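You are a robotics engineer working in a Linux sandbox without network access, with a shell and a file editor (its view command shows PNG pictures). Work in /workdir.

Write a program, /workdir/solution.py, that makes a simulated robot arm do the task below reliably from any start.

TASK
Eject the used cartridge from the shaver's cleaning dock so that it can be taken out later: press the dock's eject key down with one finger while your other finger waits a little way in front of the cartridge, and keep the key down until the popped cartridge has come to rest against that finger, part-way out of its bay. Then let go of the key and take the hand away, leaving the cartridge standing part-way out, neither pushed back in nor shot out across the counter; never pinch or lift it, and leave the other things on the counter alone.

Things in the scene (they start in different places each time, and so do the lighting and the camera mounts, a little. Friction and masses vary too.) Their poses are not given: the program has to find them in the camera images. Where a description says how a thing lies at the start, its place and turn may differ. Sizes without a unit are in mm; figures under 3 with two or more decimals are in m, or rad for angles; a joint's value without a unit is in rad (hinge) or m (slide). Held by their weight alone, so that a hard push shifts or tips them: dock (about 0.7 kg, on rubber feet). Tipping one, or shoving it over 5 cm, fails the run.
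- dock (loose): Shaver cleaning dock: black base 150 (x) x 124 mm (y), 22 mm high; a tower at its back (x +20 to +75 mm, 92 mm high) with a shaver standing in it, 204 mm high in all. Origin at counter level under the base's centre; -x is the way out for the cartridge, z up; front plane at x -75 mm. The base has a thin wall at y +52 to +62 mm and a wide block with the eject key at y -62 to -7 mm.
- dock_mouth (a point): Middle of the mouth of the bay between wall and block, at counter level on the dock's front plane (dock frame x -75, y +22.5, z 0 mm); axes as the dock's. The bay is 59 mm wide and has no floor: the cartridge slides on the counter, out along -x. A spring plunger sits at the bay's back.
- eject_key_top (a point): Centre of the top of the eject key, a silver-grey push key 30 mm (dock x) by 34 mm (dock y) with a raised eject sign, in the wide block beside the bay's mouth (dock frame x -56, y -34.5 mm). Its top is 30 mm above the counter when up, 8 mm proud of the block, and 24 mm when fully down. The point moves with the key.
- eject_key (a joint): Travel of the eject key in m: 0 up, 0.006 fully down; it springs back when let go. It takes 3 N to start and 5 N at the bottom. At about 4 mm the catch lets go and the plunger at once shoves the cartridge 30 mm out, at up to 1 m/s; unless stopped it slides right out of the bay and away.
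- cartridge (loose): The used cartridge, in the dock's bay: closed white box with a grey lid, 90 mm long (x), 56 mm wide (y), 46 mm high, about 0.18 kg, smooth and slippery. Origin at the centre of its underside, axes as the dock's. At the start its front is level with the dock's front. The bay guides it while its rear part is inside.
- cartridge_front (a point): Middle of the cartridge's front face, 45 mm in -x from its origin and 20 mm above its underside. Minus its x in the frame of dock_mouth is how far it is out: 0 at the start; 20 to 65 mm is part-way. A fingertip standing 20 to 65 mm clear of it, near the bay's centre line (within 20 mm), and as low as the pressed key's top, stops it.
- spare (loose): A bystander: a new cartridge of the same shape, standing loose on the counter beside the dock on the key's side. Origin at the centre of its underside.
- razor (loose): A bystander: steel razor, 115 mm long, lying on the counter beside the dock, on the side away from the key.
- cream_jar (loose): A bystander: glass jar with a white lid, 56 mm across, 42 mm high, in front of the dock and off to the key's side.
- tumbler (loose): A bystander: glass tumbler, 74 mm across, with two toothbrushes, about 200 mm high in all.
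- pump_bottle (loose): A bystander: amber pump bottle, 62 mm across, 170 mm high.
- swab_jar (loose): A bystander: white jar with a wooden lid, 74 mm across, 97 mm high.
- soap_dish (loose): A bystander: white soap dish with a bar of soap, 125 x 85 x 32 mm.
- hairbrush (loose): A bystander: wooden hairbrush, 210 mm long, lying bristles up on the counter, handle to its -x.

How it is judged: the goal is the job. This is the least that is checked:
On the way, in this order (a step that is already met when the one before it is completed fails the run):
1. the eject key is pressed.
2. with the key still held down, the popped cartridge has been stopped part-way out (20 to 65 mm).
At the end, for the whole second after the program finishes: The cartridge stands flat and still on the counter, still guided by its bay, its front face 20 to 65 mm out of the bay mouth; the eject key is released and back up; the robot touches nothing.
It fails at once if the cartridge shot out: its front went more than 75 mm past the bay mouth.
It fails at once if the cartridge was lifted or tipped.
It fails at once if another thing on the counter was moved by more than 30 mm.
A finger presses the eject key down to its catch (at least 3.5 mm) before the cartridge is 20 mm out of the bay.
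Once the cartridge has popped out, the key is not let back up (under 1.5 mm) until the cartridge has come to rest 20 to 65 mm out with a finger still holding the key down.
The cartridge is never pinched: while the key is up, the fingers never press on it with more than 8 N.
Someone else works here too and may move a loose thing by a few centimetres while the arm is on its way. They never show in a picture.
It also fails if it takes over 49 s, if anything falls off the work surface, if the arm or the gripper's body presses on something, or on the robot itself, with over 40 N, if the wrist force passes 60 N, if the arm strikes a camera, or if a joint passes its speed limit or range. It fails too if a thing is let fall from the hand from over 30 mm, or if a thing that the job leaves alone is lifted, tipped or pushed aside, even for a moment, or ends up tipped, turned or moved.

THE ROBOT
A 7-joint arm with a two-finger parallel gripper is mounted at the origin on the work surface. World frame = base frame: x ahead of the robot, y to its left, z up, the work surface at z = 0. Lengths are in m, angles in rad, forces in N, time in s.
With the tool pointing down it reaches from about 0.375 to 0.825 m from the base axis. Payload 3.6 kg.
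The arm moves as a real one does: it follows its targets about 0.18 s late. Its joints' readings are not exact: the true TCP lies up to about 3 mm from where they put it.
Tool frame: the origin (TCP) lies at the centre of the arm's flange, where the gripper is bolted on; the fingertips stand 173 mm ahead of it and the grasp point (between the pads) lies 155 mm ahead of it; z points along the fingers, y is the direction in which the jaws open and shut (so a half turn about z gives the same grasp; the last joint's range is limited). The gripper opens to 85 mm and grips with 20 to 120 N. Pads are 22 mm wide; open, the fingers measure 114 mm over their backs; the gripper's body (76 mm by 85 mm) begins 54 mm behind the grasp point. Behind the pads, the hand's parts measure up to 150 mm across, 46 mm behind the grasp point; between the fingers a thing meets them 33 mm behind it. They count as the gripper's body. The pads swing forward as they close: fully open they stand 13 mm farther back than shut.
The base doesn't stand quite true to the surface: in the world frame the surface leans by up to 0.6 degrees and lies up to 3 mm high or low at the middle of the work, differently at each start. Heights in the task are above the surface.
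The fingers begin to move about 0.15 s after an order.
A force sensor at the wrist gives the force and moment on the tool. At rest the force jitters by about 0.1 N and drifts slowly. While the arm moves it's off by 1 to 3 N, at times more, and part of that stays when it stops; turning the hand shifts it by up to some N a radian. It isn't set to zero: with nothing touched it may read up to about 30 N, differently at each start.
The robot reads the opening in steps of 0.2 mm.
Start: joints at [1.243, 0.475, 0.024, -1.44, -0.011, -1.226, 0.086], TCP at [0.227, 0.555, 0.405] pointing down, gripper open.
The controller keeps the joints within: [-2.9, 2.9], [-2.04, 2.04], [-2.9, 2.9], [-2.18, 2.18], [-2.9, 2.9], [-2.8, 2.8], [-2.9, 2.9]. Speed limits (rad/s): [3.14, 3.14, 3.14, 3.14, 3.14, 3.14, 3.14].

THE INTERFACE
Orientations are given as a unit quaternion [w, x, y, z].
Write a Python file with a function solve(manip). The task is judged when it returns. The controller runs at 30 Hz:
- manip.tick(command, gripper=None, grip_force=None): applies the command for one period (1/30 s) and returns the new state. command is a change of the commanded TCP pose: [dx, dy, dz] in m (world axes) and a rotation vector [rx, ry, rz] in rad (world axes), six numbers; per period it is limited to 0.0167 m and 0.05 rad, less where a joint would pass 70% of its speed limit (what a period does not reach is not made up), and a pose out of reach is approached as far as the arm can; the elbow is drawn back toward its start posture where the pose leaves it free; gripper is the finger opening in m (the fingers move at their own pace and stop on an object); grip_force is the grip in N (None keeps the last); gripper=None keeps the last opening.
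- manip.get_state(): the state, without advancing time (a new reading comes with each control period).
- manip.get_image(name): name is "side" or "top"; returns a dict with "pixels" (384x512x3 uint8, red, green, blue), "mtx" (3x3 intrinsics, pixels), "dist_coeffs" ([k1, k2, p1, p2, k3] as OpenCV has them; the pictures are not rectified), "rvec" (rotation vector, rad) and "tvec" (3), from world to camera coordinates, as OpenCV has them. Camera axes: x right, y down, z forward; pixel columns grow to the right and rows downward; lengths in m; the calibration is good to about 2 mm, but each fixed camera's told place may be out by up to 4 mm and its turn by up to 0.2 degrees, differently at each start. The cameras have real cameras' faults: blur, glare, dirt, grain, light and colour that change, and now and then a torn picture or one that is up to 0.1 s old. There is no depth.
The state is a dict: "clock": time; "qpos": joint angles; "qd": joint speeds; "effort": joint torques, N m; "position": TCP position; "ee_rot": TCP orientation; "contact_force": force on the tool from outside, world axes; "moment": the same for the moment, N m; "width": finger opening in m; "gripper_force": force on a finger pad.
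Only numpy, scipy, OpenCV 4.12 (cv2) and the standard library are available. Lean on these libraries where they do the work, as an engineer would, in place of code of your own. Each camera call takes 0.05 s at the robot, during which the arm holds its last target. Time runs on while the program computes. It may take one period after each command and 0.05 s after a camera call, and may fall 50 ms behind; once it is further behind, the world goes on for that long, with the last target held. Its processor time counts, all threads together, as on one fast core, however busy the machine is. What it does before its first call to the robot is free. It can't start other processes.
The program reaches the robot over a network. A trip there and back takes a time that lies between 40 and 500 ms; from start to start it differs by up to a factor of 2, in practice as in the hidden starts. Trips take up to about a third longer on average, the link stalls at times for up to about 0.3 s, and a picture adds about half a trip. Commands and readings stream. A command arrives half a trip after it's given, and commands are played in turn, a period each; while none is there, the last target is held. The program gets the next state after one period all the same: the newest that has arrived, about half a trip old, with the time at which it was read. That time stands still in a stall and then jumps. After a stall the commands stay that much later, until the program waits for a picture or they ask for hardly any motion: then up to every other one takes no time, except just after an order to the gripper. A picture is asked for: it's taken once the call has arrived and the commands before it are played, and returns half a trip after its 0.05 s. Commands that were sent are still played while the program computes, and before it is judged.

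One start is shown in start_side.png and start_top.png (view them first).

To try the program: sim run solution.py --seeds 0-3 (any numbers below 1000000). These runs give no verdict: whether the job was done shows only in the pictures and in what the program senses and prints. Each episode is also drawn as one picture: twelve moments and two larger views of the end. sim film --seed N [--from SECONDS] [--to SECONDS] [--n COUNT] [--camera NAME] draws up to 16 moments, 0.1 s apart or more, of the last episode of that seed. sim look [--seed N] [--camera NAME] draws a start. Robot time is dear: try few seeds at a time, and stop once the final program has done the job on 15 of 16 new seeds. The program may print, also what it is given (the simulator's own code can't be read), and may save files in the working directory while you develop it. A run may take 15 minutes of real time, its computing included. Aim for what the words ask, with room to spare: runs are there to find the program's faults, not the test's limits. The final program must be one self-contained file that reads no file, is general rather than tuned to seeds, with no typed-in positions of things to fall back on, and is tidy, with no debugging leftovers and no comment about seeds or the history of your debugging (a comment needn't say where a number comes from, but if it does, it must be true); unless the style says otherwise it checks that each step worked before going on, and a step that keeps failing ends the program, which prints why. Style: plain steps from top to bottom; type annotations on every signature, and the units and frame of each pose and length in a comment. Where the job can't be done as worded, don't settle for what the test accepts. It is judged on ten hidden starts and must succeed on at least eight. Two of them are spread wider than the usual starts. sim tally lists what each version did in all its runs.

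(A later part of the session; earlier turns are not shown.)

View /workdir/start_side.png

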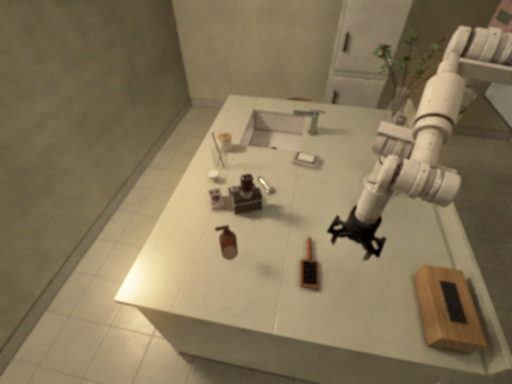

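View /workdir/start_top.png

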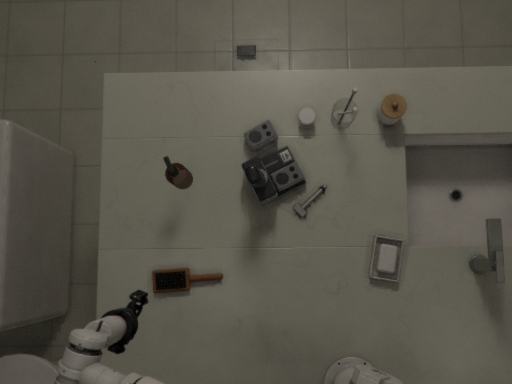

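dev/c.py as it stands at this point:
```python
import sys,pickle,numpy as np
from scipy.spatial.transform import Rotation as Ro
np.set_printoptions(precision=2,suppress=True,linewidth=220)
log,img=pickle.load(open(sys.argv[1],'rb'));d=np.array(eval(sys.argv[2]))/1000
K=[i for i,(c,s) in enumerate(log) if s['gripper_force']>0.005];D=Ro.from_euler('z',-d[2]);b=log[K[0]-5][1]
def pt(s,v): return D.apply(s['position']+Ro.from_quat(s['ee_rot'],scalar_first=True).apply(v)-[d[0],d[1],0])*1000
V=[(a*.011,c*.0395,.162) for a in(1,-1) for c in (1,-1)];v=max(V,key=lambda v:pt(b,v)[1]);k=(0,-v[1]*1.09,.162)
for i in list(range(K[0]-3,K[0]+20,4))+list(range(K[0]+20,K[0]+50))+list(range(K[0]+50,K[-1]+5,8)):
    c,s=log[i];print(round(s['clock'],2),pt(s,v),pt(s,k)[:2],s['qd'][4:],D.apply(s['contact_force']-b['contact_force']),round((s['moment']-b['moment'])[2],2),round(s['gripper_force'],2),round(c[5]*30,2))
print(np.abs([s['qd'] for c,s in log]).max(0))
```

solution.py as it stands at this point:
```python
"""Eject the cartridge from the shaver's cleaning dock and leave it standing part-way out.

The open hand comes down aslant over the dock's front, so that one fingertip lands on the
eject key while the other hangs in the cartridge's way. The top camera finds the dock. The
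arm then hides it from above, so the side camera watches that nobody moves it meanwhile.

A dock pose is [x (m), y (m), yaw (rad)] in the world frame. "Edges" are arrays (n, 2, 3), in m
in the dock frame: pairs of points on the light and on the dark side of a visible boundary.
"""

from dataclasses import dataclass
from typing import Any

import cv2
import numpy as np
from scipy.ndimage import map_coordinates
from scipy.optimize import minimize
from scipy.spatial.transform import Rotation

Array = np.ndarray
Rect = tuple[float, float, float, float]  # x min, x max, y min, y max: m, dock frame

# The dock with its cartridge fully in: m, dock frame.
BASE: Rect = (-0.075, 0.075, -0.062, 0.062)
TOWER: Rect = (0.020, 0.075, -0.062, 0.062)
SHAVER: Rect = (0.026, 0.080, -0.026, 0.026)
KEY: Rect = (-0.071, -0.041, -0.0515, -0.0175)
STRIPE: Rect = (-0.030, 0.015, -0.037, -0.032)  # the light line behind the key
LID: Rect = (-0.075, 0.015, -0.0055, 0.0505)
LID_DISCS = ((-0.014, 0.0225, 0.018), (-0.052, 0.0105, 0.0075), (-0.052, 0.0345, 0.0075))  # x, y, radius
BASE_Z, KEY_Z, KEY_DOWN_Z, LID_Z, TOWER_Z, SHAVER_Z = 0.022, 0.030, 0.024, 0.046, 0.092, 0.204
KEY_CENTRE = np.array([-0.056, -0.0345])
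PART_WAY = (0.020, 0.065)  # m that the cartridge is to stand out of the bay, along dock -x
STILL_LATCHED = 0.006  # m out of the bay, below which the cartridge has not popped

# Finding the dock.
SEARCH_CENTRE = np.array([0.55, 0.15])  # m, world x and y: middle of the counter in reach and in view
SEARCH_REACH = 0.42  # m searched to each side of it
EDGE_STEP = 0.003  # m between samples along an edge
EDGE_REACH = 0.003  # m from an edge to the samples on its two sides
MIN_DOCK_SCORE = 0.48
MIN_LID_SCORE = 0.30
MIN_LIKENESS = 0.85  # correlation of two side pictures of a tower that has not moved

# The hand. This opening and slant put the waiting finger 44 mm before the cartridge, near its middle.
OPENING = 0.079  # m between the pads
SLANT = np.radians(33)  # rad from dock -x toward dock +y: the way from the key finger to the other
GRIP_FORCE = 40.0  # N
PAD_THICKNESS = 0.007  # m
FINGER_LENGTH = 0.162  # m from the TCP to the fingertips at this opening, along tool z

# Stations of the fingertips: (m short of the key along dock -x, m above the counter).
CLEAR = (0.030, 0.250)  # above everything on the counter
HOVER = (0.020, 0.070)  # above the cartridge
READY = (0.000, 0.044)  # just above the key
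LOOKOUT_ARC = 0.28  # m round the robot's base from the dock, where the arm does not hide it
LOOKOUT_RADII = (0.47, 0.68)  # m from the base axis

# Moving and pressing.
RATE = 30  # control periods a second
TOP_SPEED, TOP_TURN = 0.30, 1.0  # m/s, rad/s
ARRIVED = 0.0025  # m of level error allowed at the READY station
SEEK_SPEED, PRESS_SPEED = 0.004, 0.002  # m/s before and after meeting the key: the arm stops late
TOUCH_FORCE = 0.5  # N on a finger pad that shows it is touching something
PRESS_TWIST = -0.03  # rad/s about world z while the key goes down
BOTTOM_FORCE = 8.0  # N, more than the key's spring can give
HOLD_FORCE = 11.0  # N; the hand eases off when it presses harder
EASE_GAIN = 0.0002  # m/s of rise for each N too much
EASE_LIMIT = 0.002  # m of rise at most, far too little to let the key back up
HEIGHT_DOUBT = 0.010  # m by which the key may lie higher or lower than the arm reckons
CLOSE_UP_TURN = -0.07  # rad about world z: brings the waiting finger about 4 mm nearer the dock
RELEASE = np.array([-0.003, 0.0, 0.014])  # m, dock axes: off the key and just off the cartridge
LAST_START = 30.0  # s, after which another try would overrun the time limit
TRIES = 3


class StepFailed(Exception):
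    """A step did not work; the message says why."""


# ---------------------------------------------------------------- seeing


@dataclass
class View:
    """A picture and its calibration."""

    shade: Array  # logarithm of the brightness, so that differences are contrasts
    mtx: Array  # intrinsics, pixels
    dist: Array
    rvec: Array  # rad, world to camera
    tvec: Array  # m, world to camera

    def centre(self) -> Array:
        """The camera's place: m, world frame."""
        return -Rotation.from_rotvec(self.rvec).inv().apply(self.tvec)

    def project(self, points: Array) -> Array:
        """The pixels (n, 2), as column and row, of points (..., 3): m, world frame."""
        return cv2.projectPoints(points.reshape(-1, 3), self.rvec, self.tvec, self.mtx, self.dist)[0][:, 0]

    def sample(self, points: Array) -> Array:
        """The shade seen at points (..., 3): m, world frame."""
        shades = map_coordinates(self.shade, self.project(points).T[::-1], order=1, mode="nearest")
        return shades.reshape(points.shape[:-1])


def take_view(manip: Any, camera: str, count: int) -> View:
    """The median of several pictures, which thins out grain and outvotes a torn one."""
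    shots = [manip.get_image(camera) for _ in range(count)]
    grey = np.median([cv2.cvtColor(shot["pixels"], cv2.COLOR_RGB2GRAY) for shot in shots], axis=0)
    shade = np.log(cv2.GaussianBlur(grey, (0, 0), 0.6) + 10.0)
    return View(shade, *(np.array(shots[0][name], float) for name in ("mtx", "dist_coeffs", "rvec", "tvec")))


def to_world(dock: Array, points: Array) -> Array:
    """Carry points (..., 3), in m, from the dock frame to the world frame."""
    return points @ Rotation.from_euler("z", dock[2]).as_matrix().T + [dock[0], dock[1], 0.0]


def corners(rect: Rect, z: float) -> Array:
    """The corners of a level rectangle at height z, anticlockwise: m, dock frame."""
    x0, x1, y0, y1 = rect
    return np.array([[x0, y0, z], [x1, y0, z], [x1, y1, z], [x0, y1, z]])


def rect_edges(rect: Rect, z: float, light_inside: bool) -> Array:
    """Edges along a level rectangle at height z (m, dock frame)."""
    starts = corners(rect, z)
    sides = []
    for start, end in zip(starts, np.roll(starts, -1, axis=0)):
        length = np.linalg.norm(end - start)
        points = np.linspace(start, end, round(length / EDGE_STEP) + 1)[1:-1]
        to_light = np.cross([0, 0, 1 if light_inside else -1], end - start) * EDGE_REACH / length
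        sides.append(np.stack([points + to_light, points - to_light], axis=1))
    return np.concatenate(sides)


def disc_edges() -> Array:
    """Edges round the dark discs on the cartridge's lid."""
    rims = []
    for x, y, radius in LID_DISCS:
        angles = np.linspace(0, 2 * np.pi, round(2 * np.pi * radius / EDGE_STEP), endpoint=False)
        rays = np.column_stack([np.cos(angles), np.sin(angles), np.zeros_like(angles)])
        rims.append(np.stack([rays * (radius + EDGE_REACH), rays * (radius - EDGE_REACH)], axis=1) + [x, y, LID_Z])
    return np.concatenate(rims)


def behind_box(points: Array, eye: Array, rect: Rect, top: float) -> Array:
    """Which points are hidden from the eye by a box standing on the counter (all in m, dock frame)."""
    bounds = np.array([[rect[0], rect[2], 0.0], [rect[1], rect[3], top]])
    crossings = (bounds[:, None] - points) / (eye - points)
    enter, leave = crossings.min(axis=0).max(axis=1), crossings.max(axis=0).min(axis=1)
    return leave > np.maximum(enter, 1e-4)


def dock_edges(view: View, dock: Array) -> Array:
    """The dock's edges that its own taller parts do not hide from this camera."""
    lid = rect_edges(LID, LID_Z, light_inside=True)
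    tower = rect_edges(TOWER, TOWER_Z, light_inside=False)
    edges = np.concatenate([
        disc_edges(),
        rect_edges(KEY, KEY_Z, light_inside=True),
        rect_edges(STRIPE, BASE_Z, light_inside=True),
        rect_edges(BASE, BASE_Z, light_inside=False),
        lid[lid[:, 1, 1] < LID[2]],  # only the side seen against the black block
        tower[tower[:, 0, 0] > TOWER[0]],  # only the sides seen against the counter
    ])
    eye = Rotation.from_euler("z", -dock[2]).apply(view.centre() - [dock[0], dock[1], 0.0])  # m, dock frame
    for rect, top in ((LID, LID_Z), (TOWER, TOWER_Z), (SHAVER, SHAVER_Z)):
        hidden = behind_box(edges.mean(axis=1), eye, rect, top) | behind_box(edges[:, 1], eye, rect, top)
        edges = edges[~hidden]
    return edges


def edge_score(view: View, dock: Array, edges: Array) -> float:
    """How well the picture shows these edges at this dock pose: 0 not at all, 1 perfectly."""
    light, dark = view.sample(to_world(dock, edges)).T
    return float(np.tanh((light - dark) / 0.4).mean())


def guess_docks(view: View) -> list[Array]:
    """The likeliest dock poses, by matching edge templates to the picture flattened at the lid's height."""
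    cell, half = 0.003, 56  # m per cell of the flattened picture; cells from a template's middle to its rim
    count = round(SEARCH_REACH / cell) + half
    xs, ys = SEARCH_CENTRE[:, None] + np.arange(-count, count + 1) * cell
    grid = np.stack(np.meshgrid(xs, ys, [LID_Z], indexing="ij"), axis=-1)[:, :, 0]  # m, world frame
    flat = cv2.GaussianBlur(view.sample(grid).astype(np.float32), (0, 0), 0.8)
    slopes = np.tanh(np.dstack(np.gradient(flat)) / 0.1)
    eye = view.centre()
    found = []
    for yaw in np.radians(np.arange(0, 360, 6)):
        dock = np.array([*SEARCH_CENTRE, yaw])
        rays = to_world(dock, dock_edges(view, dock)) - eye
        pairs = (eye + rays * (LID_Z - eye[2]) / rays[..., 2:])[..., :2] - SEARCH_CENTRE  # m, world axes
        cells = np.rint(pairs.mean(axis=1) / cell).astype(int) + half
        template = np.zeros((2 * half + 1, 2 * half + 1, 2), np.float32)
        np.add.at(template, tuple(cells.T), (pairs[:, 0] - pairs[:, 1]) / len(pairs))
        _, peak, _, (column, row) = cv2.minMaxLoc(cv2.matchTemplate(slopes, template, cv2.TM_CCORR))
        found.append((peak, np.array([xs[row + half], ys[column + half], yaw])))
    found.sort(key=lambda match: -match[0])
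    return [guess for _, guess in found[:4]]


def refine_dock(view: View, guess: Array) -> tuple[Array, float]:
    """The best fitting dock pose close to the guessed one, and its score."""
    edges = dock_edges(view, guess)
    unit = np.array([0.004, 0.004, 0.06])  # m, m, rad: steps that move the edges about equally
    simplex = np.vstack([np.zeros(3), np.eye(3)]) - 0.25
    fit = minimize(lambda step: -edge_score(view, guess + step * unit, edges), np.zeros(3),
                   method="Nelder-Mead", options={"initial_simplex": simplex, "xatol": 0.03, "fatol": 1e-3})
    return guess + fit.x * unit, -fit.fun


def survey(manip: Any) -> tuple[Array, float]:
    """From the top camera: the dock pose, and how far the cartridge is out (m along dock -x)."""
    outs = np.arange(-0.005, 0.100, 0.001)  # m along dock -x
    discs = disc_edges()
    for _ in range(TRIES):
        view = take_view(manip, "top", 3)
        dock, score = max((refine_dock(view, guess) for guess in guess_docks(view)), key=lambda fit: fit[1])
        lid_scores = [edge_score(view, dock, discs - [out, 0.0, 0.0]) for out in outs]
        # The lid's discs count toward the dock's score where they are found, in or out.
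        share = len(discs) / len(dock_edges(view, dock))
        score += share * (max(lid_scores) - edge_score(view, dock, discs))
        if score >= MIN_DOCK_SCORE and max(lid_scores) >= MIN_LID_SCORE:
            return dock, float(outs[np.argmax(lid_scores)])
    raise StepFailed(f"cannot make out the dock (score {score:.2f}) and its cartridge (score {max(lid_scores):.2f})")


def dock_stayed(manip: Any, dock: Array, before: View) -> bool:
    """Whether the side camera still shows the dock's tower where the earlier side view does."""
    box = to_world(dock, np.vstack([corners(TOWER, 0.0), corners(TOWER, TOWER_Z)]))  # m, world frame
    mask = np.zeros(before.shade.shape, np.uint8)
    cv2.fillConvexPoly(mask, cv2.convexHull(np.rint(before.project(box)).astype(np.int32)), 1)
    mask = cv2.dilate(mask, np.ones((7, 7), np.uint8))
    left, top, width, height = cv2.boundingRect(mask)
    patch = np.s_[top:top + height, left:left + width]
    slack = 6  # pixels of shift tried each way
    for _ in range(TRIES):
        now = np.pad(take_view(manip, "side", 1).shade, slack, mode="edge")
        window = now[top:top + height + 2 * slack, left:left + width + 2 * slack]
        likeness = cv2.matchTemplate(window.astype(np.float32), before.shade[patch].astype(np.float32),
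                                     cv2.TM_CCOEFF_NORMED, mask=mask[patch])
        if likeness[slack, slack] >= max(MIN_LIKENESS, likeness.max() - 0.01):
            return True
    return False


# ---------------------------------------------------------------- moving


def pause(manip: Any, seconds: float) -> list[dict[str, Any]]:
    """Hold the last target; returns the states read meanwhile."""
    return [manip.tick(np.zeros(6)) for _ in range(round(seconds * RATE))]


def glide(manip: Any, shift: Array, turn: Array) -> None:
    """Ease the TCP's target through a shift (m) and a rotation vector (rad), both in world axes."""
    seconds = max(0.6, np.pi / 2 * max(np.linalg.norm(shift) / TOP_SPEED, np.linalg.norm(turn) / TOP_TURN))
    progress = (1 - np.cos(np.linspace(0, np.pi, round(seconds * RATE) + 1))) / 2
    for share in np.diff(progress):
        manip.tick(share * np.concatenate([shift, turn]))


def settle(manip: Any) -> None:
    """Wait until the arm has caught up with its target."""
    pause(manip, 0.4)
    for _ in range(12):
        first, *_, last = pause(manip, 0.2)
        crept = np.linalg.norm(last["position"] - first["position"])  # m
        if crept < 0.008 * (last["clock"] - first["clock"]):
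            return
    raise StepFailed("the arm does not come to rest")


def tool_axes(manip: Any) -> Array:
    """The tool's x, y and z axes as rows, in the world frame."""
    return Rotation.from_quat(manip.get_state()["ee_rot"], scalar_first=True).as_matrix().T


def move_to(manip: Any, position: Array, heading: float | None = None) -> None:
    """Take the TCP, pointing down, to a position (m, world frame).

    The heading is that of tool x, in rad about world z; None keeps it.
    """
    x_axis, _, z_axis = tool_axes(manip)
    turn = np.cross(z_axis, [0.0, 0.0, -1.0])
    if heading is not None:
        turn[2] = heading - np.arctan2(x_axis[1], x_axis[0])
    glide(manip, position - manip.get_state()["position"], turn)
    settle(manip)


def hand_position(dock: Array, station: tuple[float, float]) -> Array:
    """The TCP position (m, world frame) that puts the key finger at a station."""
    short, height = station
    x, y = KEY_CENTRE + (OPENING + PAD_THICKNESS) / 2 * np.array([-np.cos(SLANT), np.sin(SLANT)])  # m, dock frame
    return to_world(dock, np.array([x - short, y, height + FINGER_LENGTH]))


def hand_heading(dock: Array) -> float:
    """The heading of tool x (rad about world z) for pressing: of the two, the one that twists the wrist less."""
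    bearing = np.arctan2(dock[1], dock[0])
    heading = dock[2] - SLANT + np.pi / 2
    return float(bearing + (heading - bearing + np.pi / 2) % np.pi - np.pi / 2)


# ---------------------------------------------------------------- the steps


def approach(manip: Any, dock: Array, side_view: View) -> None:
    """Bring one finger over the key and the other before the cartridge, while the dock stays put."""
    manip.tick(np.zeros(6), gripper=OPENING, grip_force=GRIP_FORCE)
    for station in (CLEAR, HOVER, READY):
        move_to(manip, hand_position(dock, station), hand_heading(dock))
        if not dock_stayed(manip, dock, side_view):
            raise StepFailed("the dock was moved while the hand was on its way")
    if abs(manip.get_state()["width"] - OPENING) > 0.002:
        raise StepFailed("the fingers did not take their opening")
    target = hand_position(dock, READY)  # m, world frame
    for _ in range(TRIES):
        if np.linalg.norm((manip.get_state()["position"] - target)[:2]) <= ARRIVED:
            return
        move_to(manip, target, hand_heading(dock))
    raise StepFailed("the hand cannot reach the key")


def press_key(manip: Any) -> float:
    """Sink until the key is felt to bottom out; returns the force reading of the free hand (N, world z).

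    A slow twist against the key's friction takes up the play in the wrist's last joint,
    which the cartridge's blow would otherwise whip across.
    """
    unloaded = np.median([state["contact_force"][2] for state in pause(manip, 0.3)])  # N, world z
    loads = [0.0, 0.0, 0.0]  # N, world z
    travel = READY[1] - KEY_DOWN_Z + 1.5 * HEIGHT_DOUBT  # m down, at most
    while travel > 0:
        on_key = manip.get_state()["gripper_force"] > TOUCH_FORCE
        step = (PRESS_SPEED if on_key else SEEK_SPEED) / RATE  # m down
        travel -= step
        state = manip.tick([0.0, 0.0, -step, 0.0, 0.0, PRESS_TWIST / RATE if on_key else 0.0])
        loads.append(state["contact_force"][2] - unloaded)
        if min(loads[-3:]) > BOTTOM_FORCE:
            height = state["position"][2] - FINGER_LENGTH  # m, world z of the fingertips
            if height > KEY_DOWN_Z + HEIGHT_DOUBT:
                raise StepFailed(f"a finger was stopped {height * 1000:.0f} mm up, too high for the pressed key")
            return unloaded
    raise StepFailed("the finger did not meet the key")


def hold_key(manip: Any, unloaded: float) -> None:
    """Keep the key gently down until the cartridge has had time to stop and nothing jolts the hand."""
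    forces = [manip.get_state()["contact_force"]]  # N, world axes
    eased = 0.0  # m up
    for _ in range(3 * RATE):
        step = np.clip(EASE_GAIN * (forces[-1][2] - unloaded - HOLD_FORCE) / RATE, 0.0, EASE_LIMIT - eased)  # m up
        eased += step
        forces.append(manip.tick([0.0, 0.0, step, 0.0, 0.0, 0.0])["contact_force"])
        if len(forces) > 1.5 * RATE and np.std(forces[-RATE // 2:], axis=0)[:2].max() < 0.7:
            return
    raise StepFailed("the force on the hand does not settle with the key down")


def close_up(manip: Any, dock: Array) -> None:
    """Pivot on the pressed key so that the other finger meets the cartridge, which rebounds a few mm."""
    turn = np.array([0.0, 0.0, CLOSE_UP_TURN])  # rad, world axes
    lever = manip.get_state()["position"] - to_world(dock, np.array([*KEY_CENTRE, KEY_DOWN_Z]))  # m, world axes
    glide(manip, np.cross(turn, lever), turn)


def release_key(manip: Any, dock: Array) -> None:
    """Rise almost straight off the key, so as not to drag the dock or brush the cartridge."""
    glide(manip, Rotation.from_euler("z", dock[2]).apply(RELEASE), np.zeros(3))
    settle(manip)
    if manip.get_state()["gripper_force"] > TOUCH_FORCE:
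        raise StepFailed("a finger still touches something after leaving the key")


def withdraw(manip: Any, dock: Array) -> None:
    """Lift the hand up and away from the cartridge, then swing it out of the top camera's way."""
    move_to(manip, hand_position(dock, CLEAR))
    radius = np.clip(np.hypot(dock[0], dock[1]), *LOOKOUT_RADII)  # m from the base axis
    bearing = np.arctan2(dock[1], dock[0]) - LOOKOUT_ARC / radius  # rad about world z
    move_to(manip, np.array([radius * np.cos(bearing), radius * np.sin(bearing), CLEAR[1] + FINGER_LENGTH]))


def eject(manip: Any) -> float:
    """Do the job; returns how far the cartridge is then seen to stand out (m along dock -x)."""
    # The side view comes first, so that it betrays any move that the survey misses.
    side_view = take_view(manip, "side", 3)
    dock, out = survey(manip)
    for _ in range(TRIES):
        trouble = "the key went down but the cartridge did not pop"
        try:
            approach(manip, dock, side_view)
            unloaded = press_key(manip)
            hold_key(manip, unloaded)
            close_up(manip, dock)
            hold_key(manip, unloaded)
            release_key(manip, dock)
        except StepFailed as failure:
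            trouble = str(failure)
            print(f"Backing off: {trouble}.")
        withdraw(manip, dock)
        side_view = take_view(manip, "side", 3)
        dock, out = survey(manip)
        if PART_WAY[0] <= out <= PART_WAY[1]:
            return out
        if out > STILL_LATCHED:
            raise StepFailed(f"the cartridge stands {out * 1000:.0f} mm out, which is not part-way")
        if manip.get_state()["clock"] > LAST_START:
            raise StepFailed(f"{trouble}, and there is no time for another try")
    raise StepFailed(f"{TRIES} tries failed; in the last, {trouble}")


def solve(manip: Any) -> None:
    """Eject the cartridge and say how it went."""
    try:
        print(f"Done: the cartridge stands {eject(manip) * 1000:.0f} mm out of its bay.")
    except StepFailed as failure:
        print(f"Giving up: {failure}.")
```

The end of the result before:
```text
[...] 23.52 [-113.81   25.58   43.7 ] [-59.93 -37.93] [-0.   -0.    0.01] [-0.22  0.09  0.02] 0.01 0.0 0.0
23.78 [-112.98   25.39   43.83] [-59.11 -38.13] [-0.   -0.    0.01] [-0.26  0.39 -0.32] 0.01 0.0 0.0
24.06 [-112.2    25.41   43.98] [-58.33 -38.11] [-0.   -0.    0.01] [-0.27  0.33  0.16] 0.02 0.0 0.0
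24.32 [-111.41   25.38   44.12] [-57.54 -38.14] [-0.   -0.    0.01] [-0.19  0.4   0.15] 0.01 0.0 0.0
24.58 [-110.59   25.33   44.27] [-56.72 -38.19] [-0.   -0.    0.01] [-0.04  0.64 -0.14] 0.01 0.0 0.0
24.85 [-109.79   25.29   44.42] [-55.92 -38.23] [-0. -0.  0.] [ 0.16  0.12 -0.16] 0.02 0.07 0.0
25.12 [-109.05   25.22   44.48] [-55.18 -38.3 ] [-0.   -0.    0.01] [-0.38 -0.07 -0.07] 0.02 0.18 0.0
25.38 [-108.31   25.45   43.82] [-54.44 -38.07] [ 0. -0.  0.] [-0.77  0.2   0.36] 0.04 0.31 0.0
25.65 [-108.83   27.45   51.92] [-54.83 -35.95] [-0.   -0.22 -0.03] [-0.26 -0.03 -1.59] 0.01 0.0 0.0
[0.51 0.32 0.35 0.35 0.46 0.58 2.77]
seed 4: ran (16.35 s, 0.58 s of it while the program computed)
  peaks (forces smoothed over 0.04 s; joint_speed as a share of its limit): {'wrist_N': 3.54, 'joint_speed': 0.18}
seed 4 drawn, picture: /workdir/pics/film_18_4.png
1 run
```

```bash
cd /workdir; python3 - <<'E'
s=open('solution.py').read()
def rep(a,b):
    global s
    assert s.count(a)==1,a
    s=s.replace(a,b)
rep('OPENING = 0.079','OPENING = 0.070');rep('np.radians(33)','np.radians(20)');rep('FINGER_LENGTH = 0.162','FINGER_LENGTH = 0.165')
rep('''PRESS_TWIST = -0.03  # rad/s about world z while the key goes down
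''','')
rep('''of the free hand (N, world z).

    A slow twist against the key's friction takes up the play in the wrist's last joint,
    which the cartridge's blow would otherwise whip across.
    """''','''of the free hand (N, world z)."""''')
rep('PRESS_TWIST / RATE if on_key else 0.0','0.0')
rep('KEY_CENTRE = np.array([-0.056, -0.0345])\n','')
rep('OPENING = ','KEY_SPOT = np.array([-0.056, -0.027])  # m, dock x and y: where the key finger presses\nOPENING = ')
s=s.replace('KEY_CENTRE','KEY_SPOT')
open('solution.py','w').write(s)
E
for dx in 0.000 0.0022 0.0044; do (cat solution.py; cat <<E
KEY_SPOT[0]+=$dx
def solve(m):
    d,o=survey(m);m.tick(np.zeros(6),gripper=OPENING,grip_force=GRIP_FORCE)
    for st in (CLEAR,HOVER,(0,.039)): move_to(m,hand_position(d,st),hand_heading(d))
    press_key(m)
E
cat dev/rec.py) > dev/np.py; sim run dev/np.py --seeds 4-5 | grep -E "ran|peaks"; done
```

```text
seed 4: ran (15.18 s, 0.59 s of it while the program computed)
  peaks (forces smoothed over 0.04 s; joint_speed as a share of its limit): {'wrist_N': 13.22, 'joint_speed': 0.5}
seed 5: ran (16.34 s, 0.45 s of it while the program computed)
  peaks (forces smoothed over 0.04 s; joint_speed as a share of its limit): {'wrist_N': 13.16, 'joint_speed': 0.45}
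seed 4: ran (15.18 s, 0.59 s of it while the program computed)
  peaks (forces smoothed over 0.04 s; joint_speed as a share of its limit): {'wrist_N': 13.0, 'joint_speed': 0.41}
seed 5: ran (16.34 s, 0.45 s of it while the program computed)
  peaks (forces smoothed over 0.04 s; joint_speed as a share of its limit): {'wrist_N': 12.94, 'joint_speed': 0.75}
seed 4: ran (15.22 s, 0.59 s of it while the program computed)
  peaks (forces smoothed over 0.04 s; joint_speed as a share of its limit): {'wrist_N': 12.76, 'joint_speed': 0.97}
seed 5: ran (16.34 s, 0.45 s of it while the program computed)
  peaks (forces smoothed over 0.04 s; joint_speed as a share of its limit): {'wrist_N': 12.91, 'joint_speed': 0.65}
```

```bash
cd /workdir; cat > dev/c.py <<'E'
import sys,pickle,numpy as np
from scipy.spatial.transform import Rotation as Ro
np.set_printoptions(precision=2,suppress=True,linewidth=250)
log,img=pickle.load(open(sys.argv[1],'rb'));d=np.array(eval(sys.argv[2]))/1000
K=[i for i,(c,s) in enumerate(log) if s['gripper_force']>0.005 and c[2]<0];D=Ro.from_euler('z',-d[2]);b=log[K[0]-5][1]
def pt(s,v): return D.apply(s['position']+Ro.from_quat(s['ee_rot'],scalar_first=True).apply(v)-[d[0],d[1],0])*1000
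V=[(a*.011,c*b['width']/2,.165) for a in(1,-1) for c in (1,-1)];v=max(V,key=lambda v:pt(b,v)[1]);k=(0,-v[1]*1.09,.165)
j=next(i for i in K if abs(log[i][1]['qd']).max()>.12)
for i in [K[0]]+list(range(j-4,j+6)):
    c,s=log[i];print(round(s['clock'],3),pt(s,v),pt(s,k)[:2],(s['qpos']-b['qpos'])[4:]*1000,s['qd'][4:],D.apply(s['contact_force']-b['contact_force']),round((s['moment']-b['moment'])[2],2),round(s['gripper_force'],2),round(s['width']*1000,1),s['effort'][4:])
E
python3 dev/c.py data/run_78047.pkl 648.2,100.1,1276.1;echo; python3 dev/c.py data/run_95802.pkl 580.8,196,1462.2; echo; python3 dev/c.py data/run_15123.pkl 413.7,249.1,1736.6; echo;  python3 dev/c.py data/run_32361.pkl 581.2,375.1,1493.2
```

```text
14.925 [-118.98   19.11   31.51] [-55.67 -35.07] [-1.08  1.32  0.31] [-0.01  0.01 -0.05] [-0.1   0.29  1.5 ] 0.01 0.81 79.0 [-1.48  0.78  0.14]
16.15 [-117.61   20.     28.18] [-55.61 -35.66] [-2.88  7.12 26.61] [0.   0.   0.03] [-1.24  3.65  4.99] 0.11 2.32 79.0 [-0.04  1.58  0.26]
16.183 [-117.52   19.97   28.11] [-55.59 -35.75] [-2.85  7.41 27.6 ] [-0.    0.01  0.04] [-0.27  3.34  3.82] 0.1 1.92 79.0 [0.05 1.41 0.26]
16.217 [-117.33   19.96   28.01] [-55.44 -35.82] [-2.69  7.84 28.64] [0.01 0.02 0.04] [0.39 2.53 2.78] 0.09 1.71 79.0 [-0.07  1.15  0.23]
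16.25 [-116.82   19.79   27.93] [-54.97 -36.04] [-2.56  8.76 29.86] [-0.01  0.02  0.04] [0.17 1.53 3.33] 0.06 1.85 79.0 [0.07 0.69 0.2 ]
16.292 [-116.53   19.96   27.94] [-54.82 -36.02] [-2.94  8.88 33.17] [-0.46 -0.16 -2.77] [0.32 0.76 2.67] 0.0 7.65 79.0 [0.19 0.75 0.14]
16.308 [-118.    19.3   28.1] [-56.06 -36.43] [-6.43  9.39 30.81] [ 0.39 -0.01 -0.1 ] [-3.23 -1.31  3.28] 0.16 2.77 79.0 [0.66 0.7  0.29]
16.35 [-117.41   19.81   27.87] [-55.86 -36.35] [-2.05  8.92 33.83] [ 0.01  0.01 -0.85] [1.1  1.13 4.16] 0.01 1.89 79.0 [-0.05  0.79  0.07]
16.383 [-117.61   19.76   27.6 ] [-56.07 -36.41] [-1.15  9.62 32.64] [ 0.01 -0.02 -0.01] [1.95 1.74 3.31] 0.13 1.9 79.0 [-0.33  0.74  0.25]
16.417 [-117.48   19.84   27.61] [-56.01 -36.4 ] [-1.21  9.58 34.12] [-0.01 -0.    0.05] [0.41 1.32 3.94] 0.05 1.9 79.0 [-0.16  0.71  0.2 ]
16.458 [-117.1    20.18   27.63] [-55.89 -36.35] [-1.29  9.1  39.37] [-0.01 -0.02  0.  ] [-0.73  0.76  3.56] -0.05 1.91 79.0 [-0.15  0.72  0.08]

15.658 [-119.04   19.12   27.27] [-55.76 -35.08] [-0.42  0.95  0.34] [-0.    0.01  0.  ] [-0.07 -0.3   0.15] 0.01 0.21 79.0 [-1.47  0.71  0.14]
16.933 [-118.13   20.1    23.66] [-56.09 -35.52] [ 0.95  7.14 22.17] [0.01 0.   0.03] [1.75 2.85 5.36] 0.16 2.31 79.0 [-0.22  1.27  0.32]
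16.967 [-118.1    20.1    23.62] [-56.12 -35.59] [ 1.06  7.32 23.17] [0.   0.01 0.03] [1.78 2.48 5.31] 0.16 2.38 79.0 [-0.2   1.22  0.31]
17.0 [-118.05   20.04   23.55] [-56.15 -35.73] [ 1.22  7.74 24.3 ] [0.01 0.02 0.03] [2.55 1.8  4.05] 0.13 1.81 79.0 [-0.28  0.94  0.27]
17.025 [-117.96   20.     23.47] [-56.1  -35.81] [ 1.32  8.09 25.04] [0.   0.01 0.03] [2.01 1.95 4.29] 0.11 1.9 79.0 [-0.22  0.89  0.27]
17.058 [-117.93   20.04   23.39] [-56.13 -35.85] [ 1.4   8.21 26.16] [-0.02  0.01  0.16] [1.96 2.09 3.95] 0.1 1.91 79.0 [-0.24  0.97  0.27]
17.1 [-119.42   19.45   23.5 ] [-57.72 -36.54] [-0.17  8.84 27.23] [ 0.37 -0.05  0.12] [-2.88 -1.42  4.77] 0.07 2.25 79.0 [0.24 0.71 0.25]
17.133 [-119.84   19.52   23.32] [-58.34 -36.68] [ 1.54  9.06 27.93] [ 0.01 -0.   -0.02] [0.44 0.6  4.41] 0.1 1.92 79.0 [-0.05  0.75  0.24]
17.158 [-119.94   19.49   23.24] [-58.5  -36.78] [ 1.82  9.21 28.53] [0.   0.01 0.03] [2.24 0.51 4.31] 0.11 1.94 79.0 [-0.19  0.68  0.26]
17.2 [-119.62   19.64   23.2 ] [-58.27 -36.74] [ 1.61  9.19 30.87] [-0.  -0.   0.2] [-1.   -0.32  3.97] -0.02 1.95 79.0 [-0.05  0.69  0.11]
17.225 [-119.38   19.88   23.18] [-58.23 -36.71] [ 1.56  8.99 34.78] [-0.01  0.02  0.01] [-1.62 -0.78  3.68] -0.08 1.95 79.0 [0.02 0.74 0.09]

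14.583 [-119.2    19.48   25.6 ] [-55.92 -34.72] [-0.38  1.73  0.32] [-0.01  0.01 -0.01] [0.14 0.62 1.64] -0.0 0.78 79.0 [-1.27  0.67  0.12]
15.908 [-117.86   20.87   22.04] [-56.02 -34.96] [ 3.48  8.44 24.36] [0.01 0.   0.02] [-0.11  1.64  4.68] 0.09 2.24 79.0 [0.32 1.16 0.23]
15.942 [-117.82   20.91   21.97] [-56.03 -34.98] [ 3.71  8.6  25.18] [0.01 0.01 0.02] [-0.17  2.    4.84] 0.09 2.31 79.0 [0.31 1.21 0.24]
15.975 [-117.64   20.92   21.88] [-55.91 -35.04] [ 4.05  8.89 26.09] [-0.    0.01  0.02] [0.03 1.64 4.2 ] 0.09 1.91 79.0 [0.25 1.18 0.24]
16.008 [-117.54   20.97   21.81] [-55.86 -35.04] [ 4.01  9.11 27.16] [-0.    0.01  0.02] [-0.71  1.68  4.05] 0.06 1.92 79.0 [0.39 1.2  0.19]
16.05 [-118.87   20.29   21.89] [-56.94 -35.44] [-1.01 10.58 26.47] [0.31 0.17 0.56] [-7.58 -1.65  1.7 ] 0.51 4.48 79.0 [1.3  0.7  0.34]
16.075 [-118.06   20.83   21.75] [-56.83 -35.67] [ 4.37 10.11 33.25] [ 0.05  0.02 -0.19] [3.3  1.88 2.18] -0.12 1.98 79.0 [0.08 0.87 0.03]
16.108 [-118.51   20.69   21.59] [-57.17 -35.69] [ 5.45 10.37 29.26] [ 0.04  0.   -0.03] [3.85 2.77 3.79] 0.11 1.94 79.0 [-0.14  0.77  0.23]
16.142 [-118.41   20.77   21.52] [-57.13 -35.68] [ 5.61 10.59 30.34] [-0.01  0.    0.04] [1.57 1.63 4.1 ] 0.06 1.96 79.0 [0.03 0.73 0.22]
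16.175 [-118.07   20.94   21.49] [-56.96 -35.69] [ 5.49 10.62 34.07] [ 0.   -0.    0.22] [-1.58  0.83  3.99] -0.0 1.97 79.0 [0.08 0.79 0.11]
16.217 [-118.07   20.96   21.4 ] [-56.98 -35.69] [ 5.51 10.64 34.36] [ 0.    0.   -0.06] [-0.85  1.04  4.53] 0.01 1.99 79.0 [0.16 0.87 0.14]

15.267 [-114.99   25.55   27.2 ] [-55.95 -34.54] [-0.36  1.16  0.25] [-0.    0.01 -0.  ] [-0.19 -0.29  1.11] -0.0 0.63 79.9 [-1.52  0.72  0.14]
16.125 [-115.03   25.48   23.81] [-55.99 -34.61] [-1.87  7.44  1.29] [-0.    0.01  0.  ] [-1.05  0.56  4.21] 0.0 2.13 79.9 [-1.52  0.93  0.15]
16.167 [-115.06   25.45   23.64] [-56.01 -34.63] [-2.11  7.76  1.38] [-0.    0.01  0.  ] [-0.97  1.    4.37] 0.02 2.29 79.9 [-1.4   0.94  0.15]
16.192 [-115.07   25.44   23.56] [-56.02 -34.63] [-2.18  7.92  1.39] [-0.  0.  0.] [-1.02  0.84  4.69] 0.01 2.39 79.9 [-1.38  0.96  0.17]
16.233 [-114.9    25.43   23.38] [-55.85 -34.64] [-2.16  8.44  1.44] [-0.    0.02 -0.  ] [0.25 0.94 3.37] 0.02 1.91 79.9 [-1.39  0.74  0.15]
16.267 [-114.62   25.46   23.2 ] [-55.61 -34.65] [-2.25  9.01  2.62] [ 0.   -0.    0.15] [-0.78  0.02  3.96] -0.0 1.93 79.9 [-1.42  0.72  0.13]
16.3 [-116.22   24.64   23.23] [-56.75 -35.02] [-8.65  8.8  -0.76] [ 0.12  0.15 -0.48] [-12.08  -7.77   4.71] 0.2 3.11 79.9 [0.71 0.94 0.16]
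16.333 [-115.53   25.28   22.97] [-56.67 -34.99] [-4.46  9.08  5.91] [-0.02 -0.   -0.09] [-4.2  -1.41  3.79] -0.16 1.99 79.9 [-0.45  0.77 -0.01]
16.375 [-115.84   24.94   22.62] [-56.83 -35.18] [-3.09  9.89  1.3 ] [-0.  0.  0.] [2.24 2.68 3.4 ] 0.14 2.03 79.9 [-0.52  0.75  0.02]
16.4 [-115.8    24.87   22.53] [-56.79 -35.25] [-3.22 10.08  1.46] [-0.    0.01  0.01] [0.69 1.08 4.24] 0.12 2.05 79.9 [-0.41  0.68  0.04]
16.433 [-115.6    25.     22.47] [-56.66 -35.19] [-3.42 10.1   3.04] [ 0.   -0.01  0.24] [-1.14 -0.14  4.13] -0.0 2.07 79.9 [-0.34  0.72  0.06]
```

```bash
cd /workdir; F=($(ls -t data/run_*|head -2)); echo ${F[@]}; python3 dev/c.py ${F[1]} 648.2,100.1,1276.1;echo; python3 dev/c.py ${F[0]} 580.8,196,1462.2
```

```text
data/run_36142.pkl data/run_36431.pkl
11.742 [-116.65    7.95   34.5 ] [-51.69 -27.35] [-1.64  1.39  0.37] [-0.01  0.   -0.07] [ 0.05 -0.14  2.97] 0.0 1.52 70.0 [-1.46  0.75  0.14]
12.233 [-116.68    8.     31.42] [-51.74 -27.32] [-5.41  6.42  3.61] [-0.01  0.01  0.01] [ 0.06 -0.29  3.95] 0.0 2.19 70.0 [-1.38  0.67  0.13]
12.258 [-116.7     7.99   31.33] [-51.76 -27.33] [-5.59  6.59  3.77] [-0.01  0.01  0.01] [ 0.43 -0.34  4.37] 0.01 2.3 70.0 [-1.39  0.68  0.14]
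12.308 [-116.47    7.98   31.09] [-51.53 -27.35] [-5.61  7.36  3.98] [-0.    0.    0.02] [ 1.07 -0.21  3.09] 0.03 1.68 70.0 [-1.6   0.68  0.17]
12.333 [-116.25    7.98   30.93] [-51.3  -27.33] [-5.71  7.9   4.25] [-0.02  0.01  0.03] [ 0.62 -0.1   3.75] 0.0 1.89 70.0 [-1.57  0.67  0.15]
12.375 [-116.61    7.98   30.91] [-51.53 -27.09] [-7.88  7.37  2.4 ] [-1.03 -0.31 -3.04] [ 4.34 -1.62  1.15] 0.12 14.31 70.0 [-1.15  0.61  0.14]
12.4 [-117.92    8.21   31.16] [-52.92 -27.01] [-9.29  5.55  4.55] [0.23 0.02 0.03] [-3.04 -1.68  4.6 ] 0.02 2.16 70.0 [-0.51  0.65  0.15]
12.433 [-117.76    8.54   30.85] [-52.94 -27.  ] [-7.86  5.1   7.76] [-0.04  0.01 -0.54] [0.43 0.4  4.25] 0.01 1.96 70.0 [-0.49  0.73  0.01]
12.467 [-118.17    8.23   30.51] [-53.28 -27.2 ] [-7.6   6.34  4.89] [-0.01  0.01  0.02] [2.19 0.79 3.32] 0.1 1.98 70.0 [-0.54  0.71  0.07]
12.5 [-118.06    8.23   30.53] [-53.18 -27.19] [-7.8   6.38  5.12] [-0.01 -0.    0.01] [-0.17 -0.01  3.63] 0.0 1.98 70.0 [-0.62  0.73  0.13]
12.542 [-117.93    8.49   30.55] [-53.17 -27.17] [-7.82  5.95  8.96] [-0.    0.01  0.01] [-0.8  -0.01  3.54] -0.0 1.98 70.0 [-0.72  0.73  0.11]

11.883 [-117.07    8.52   30.56] [-52.14 -26.82] [-0.86  1.31  0.7 ] [-0.    0.01  0.01] [-0.3   0.14  0.2 ] 0.01 0.04 70.0 [-1.48  0.7   0.13]
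13.083 [-117.11    8.48   27.06] [-52.18 -26.86] [-6.24  8.63  5.03] [-0.  0.  0.] [-0.68  0.17  4.71] 0.01 2.29 70.0 [-1.33  0.79  0.13]
13.125 [-117.11    8.48   26.99] [-52.18 -26.86] [-6.38  8.78  5.14] [-0.  0.  0.] [-0.79  0.62  4.47] 0.01 2.38 70.0 [-1.33  0.81  0.14]
13.158 [-116.85    8.44   26.86] [-51.92 -26.89] [-6.32  9.28  5.22] [0.   0.02 0.  ] [0.3  0.47 3.6 ] 0.02 1.87 70.0 [-1.41  0.69  0.15]
13.192 [-116.68    8.44   26.74] [-51.75 -26.89] [-6.37  9.63  5.45] [0. 0. 0.] [-0.21  0.09  3.62] 0.0 1.89 70.0 [-1.5   0.67  0.14]
13.225 [-118.39    7.71   26.92] [-53.26 -27.26] [-12.43   9.93   3.74] [ 0.21  0.11 -0.82] [-7.13 -3.1   4.93] 0.13 3.41 70.0 [0.66 0.66 0.15]
13.267 [-118.16    8.23   26.6 ] [-53.33 -27.28] [-7.58  9.62  6.86] [ 0.07  0.06 -0.82] [-0.42  0.72  3.74] 0.0 1.92 70.0 [-0.84  0.67 -0.  ]
13.292 [-118.44    7.95   26.44] [-53.58 -27.52] [-7.56 10.38  5.65] [0.01 0.01 0.01] [1.63 0.83 3.45] 0.06 1.94 70.0 [-0.81  0.74  0.05]
13.325 [-118.4     7.93   26.43] [-53.54 -27.53] [-7.68 10.4   5.73] [-0.01  0.    0.01] [0.4  0.09 3.46] 0.02 1.95 70.0 [-0.84  0.74  0.07]
13.358 [-118.12    8.19   26.45] [-53.38 -27.5 ] [-7.85 10.08  9.75] [ 0.01 -0.04  0.09] [-1.78 -0.69  3.62] -0.05 1.95 70.0 [-0.83  0.77  0.09]
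13.4 [-118.15    8.18   26.42] [-53.41 -27.5 ] [-7.82 10.11  9.54] [ 0.    0.01 -0.01] [-1.51 -0.29  3.59] -0.03 1.95 70.0 [-0.82  0.72 -0.07]
```

```bash
cd /workdir; python3 - <<'E'
s=open('solution.py').read()
def rep(a,b):
    global s
    assert s.count(a)==1,a
    s=s.replace(a,b)
a=s.index('def close_up');b=s.index('def release_key');s=s[:a]+s[b:]
rep('''            close_up(manip, dock)
            hold_key(manip, unloaded)
''','')
rep('''CLOSE_UP_TURN = -0.07  # rad about world z: brings the waiting finger about 4 mm nearer the dock
''','')
rep('''SEEK_SPEED, PRESS_SPEED = 0.004, 0.002  # m/s before and after meeting the key: the arm stops late
''','''SEEK_SPEED = 0.003  # m/s down until the key is met, slow because the arm answers late
STROKE_SPEED = 0.004  # m/s down through the catch
STROKE_TWIST = -0.2  # rad/s about world z meanwhile
STROKE_TIME = 1.3  # s
SEAT_SPEED = 0.002  # m/s down for the rest of the key's travel
''')
rep('''    while travel > 0:
        on_key = manip.get_state()["gripper_force"] > TOUCH_FORCE
        step = (PRESS_SPEED if on_key else SEEK_SPEED) / RATE  # m down
        travel -= step
        state = manip.tick([0.0, 0.0, -step, 0.0, 0.0, 0.0])
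''','''    touching = 0.0  # s since the finger met the key
    while travel > 0:
        if touching == 0:
            speed, twist = SEEK_SPEED, 0.0
        elif touching <= STROKE_TIME:
            speed, twist = STROKE_SPEED, STROKE_TWIST
        else:
            speed, twist = SEAT_SPEED, 0.0
        state = manip.tick(np.array([0.0, 0.0, -speed, 0.0, 0.0, twist]) / RATE)
        travel -= speed / RATE
        if touching > 0 or state["gripper_force"] > TOUCH_FORCE:
            touching += 1 / RATE
''')
rep('[-0.056, -0.027]','[-0.054, -0.028]');rep('OPENING = 0.070','OPENING = 0.074');rep('LENGTH = 0.165','LENGTH = 0.164');rep('READY = (0.000, 0.044)','READY = (0.000, 0.042)')
open('solution.py','w').write(s)
E
for dx in -0.0022 0.000 0.0022; do (cat solution.py; cat <<E
KEY_SPOT[0]+=$dx
def solve(m):
    d,o=survey(m);m.tick(np.zeros(6),gripper=OPENING,grip_force=GRIP_FORCE)
    for st in (CLEAR,HOVER,READY): move_to(m,hand_position(d,st),hand_heading(d))
    press_key(m)
E
cat dev/rec.py) > dev/np.py; sim run dev/np.py --seeds 4 | grep -E "ran|peaks"; sed -i "s/abs(log\[i\]\[1\]\['qd'\]).max()>.12/abs(log[i][1]['qd'][:5]).max()>.035/" dev/c.py; python3 dev/c.py data/run_36431.pkl 648.2,100.1,1276.1; done
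```

```text
seed 4: ran (16.55 s, 0.62 s of it while the program computed)
  peaks (forces smoothed over 0.04 s; joint_speed as a share of its limit): {'wrist_N': 14.64, 'joint_speed': 0.46}
12.992 [-125.22    8.82   33.46] [-56.26 -27.97] [-1.38  1.38  0.68] [-0.01 -0.   -0.03] [0.03 0.18 2.18] 0.01 1.13 74.0 [-1.49  0.72  0.14]
13.358 [-125.15    8.98   32.23] [-56.32 -28.05] [-3.07  3.61  5.37] [-0.    0.    0.09] [-0.05  2.02  3.82] 0.07 1.88 74.0 [-0.86  1.18  0.22]
13.4 [-125.      9.23   31.95] [-56.31 -28.06] [-3.08  3.63  9.42] [0.   0.   0.11] [-0.48  2.32  4.03] 0.08 1.98 74.0 [-0.2   1.33  0.23]
13.425 [-124.92    9.4    31.78] [-56.34 -28.08] [-3.    3.65 12.25] [0.02 0.   0.12] [0.17 2.43 3.93] 0.11 2.03 74.0 [0.13 1.4  0.25]
13.458 [-124.73    9.72   31.53] [-56.33 -28.1 ] [-1.97  3.81 16.65] [0.03 0.01 0.16] [-0.06  2.6   3.78] 0.11 1.99 74.0 [0.05 1.4  0.25]
13.492 [-124.51   10.06   31.32] [-56.33 -28.14] [-0.73  4.03 21.42] [0.04 0.   0.15] [-0.38  2.51  4.14] 0.11 2.09 74.0 [0.09 1.41 0.26]
13.525 [-124.29   10.43   31.12] [-56.33 -28.17] [ 0.57  4.26 26.53] [0.04 0.01 0.17] [-0.81  2.58  4.37] 0.1 2.17 74.0 [0.14 1.41 0.24]
13.55 [-124.09   10.71   30.96] [-56.31 -28.2 ] [ 1.57  4.44 30.46] [0.04 0.01 0.18] [-0.76  2.26  3.97] 0.1 2.12 74.0 [0.15 1.38 0.24]
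13.592 [-123.79   11.19   30.72] [-56.3  -28.24] [ 3.26  4.73 37.22] [0.04 0.01 0.16] [-0.39  2.38  4.36] 0.08 2.17 74.0 [0.18 1.35 0.24]
13.625 [-123.52   11.57   30.52] [-56.28 -28.28] [ 4.67  4.95 42.71] [0.04 0.   0.17] [-0.02  2.33  3.99] 0.09 2.11 74.0 [0.17 1.33 0.24]
13.658 [-123.34   11.94   30.29] [-56.36 -28.35] [ 6.25  5.16 48.12] [0.05 0.01 0.16] [0.51 2.72 4.75] 0.12 2.27 74.0 [-0.02  1.3   0.27]
seed 4: ran (16.55 s, 0.62 s of it while the program computed)
  peaks (forces smoothed over 0.04 s; joint_speed as a share of its limit): {'wrist_N': 14.64, 'joint_speed': 0.59}
12.992 [-123.02    8.81   33.46] [-54.06 -27.97] [-1.37  1.43  0.58] [-0.01  0.01 -0.06] [-0.02  0.31  2.2 ] 0.01 1.15 74.0 [-1.49  0.78  0.15]
13.358 [-122.94    8.98   32.22] [-54.11 -28.05] [-3.06  3.62  5.4 ] [0.   0.   0.09] [-0.1   2.04  3.85] 0.07 1.91 74.0 [-0.88  1.2   0.21]
13.4 [-122.79    9.23   31.94] [-54.11 -28.06] [-3.06  3.64  9.45] [0.   0.   0.11] [-0.53  2.34  4.07] 0.08 2.0 74.0 [-0.22  1.34  0.23]
13.425 [-122.72    9.4    31.77] [-54.13 -28.08] [-3.    3.66 12.26] [0.02 0.   0.11] [0.19 2.52 3.96] 0.11 2.05 74.0 [0.14 1.42 0.25]
13.458 [-122.51    9.72   31.53] [-54.12 -28.1 ] [-1.98  3.82 16.65] [0.03 0.   0.13] [-0.13  2.57  3.77] 0.11 2.01 74.0 [0.06 1.42 0.25]
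13.492 [-122.3    10.06   31.31] [-54.12 -28.14] [-0.76  4.05 21.45] [0.04 0.01 0.14] [-0.5   2.52  4.16] 0.1 2.12 74.0 [0.11 1.42 0.26]
13.525 [-122.08   10.43   31.11] [-54.12 -28.17] [ 0.55  4.28 26.53] [0.04 0.01 0.17] [-0.86  2.6   4.38] 0.1 2.16 74.0 [0.15 1.41 0.24]
13.55 [-121.89   10.71   30.96] [-54.1 -28.2] [ 1.56  4.46 30.48] [0.04 0.01 0.15] [-0.81  2.22  3.98] 0.1 2.14 74.0 [0.16 1.37 0.24]
13.592 [-121.58   11.19   30.71] [-54.09 -28.24] [ 3.25  4.75 37.25] [0.04 0.01 0.15] [-0.46  2.45  4.42] 0.08 2.19 74.0 [0.18 1.37 0.24]
13.625 [-121.31   11.57   30.51] [-54.07 -28.28] [ 4.67  4.97 42.74] [0.04 0.01 0.16] [-0.01  2.38  4.  ] 0.09 2.12 74.0 [0.16 1.34 0.24]
13.658 [-121.13   11.94   30.28] [-54.16 -28.36] [ 6.29  5.19 48.12] [0.05 0.01 0.16] [0.63 2.77 4.75] 0.12 2.28 74.0 [-0.05  1.29  0.27]
seed 4: ran (16.08 s, 0.62 s of it while the program computed)
  peaks (forces smoothed over 0.04 s; joint_speed as a share of its limit): {'wrist_N': 11.87, 'joint_speed': 0.18}
12.825 [-120.79    8.84   33.51] [-51.85 -27.97] [-1.    1.02  0.77] [-0.01  0.01  0.  ] [-0.39 -0.06  0.43] 0.0 0.24 74.0 [-1.52  0.73  0.15]
13.225 [-120.73    8.98   31.98] [-51.9  -28.05] [-3.38  3.81  5.69] [-0.    0.    0.09] [-0.82  1.72  3.78] 0.08 1.91 74.0 [-0.92  1.21  0.2 ]
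13.258 [-120.61    9.17   31.76] [-51.89 -28.06] [-3.39  3.83  8.84] [0.  0.  0.1] [-0.45  2.05  3.99] 0.08 1.97 74.0 [-0.42  1.32  0.23]
13.3 [-120.46    9.47   31.47] [-51.92 -28.09] [-3.18  3.87 13.61] [0.02 0.   0.13] [-0.45  2.5   4.56] 0.11 2.1 74.0 [0.07 1.45 0.26]
13.325 [-120.31    9.71   31.28] [-51.91 -28.11] [-2.43  4.01 16.98] [0.03 0.01 0.12] [-0.54  2.76  4.62] 0.1 2.1 74.0 [0.08 1.44 0.24]
13.358 [-120.09   10.05   31.06] [-51.91 -28.15] [-1.2   4.24 21.79] [0.04 0.01 0.14] [-0.79  2.71  4.02] 0.11 2.04 74.0 [0.1  1.43 0.25]
13.4 [-119.8    10.5    30.81] [-51.89 -28.19] [ 0.44  4.55 28.14] [0.04 0.01 0.15] [-0.9   2.54  4.08] 0.1 2.04 74.0 [0.09 1.41 0.25]
13.425 [-119.61   10.79   30.66] [-51.88 -28.22] [ 1.41  4.72 32.16] [0.04 0.01 0.16] [-0.62  2.27  4.2 ] 0.1 2.22 74.0 [0.17 1.41 0.24]
13.458 [-119.35   11.17   30.46] [-51.86 -28.25] [ 2.79  4.96 37.58] [0.04 0.   0.16] [-1.    2.15  4.02] 0.1 2.13 74.0 [0.16 1.37 0.23]
13.492 [-119.11   11.54   30.27] [-51.87 -28.3 ] [ 4.16  5.18 43.03] [0.05 0.01 0.15] [-0.95  2.1   4.25] 0.1 2.1 74.0 [0.15 1.35 0.25]
13.525 [-118.7    11.92   30.03] [-51.72 -28.37] [ 5.79  5.63 48.73] [0.05 0.02 0.15] [0.18 1.65 3.61] 0.08 1.85 74.0 [-0.11  1.02  0.2 ]
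```

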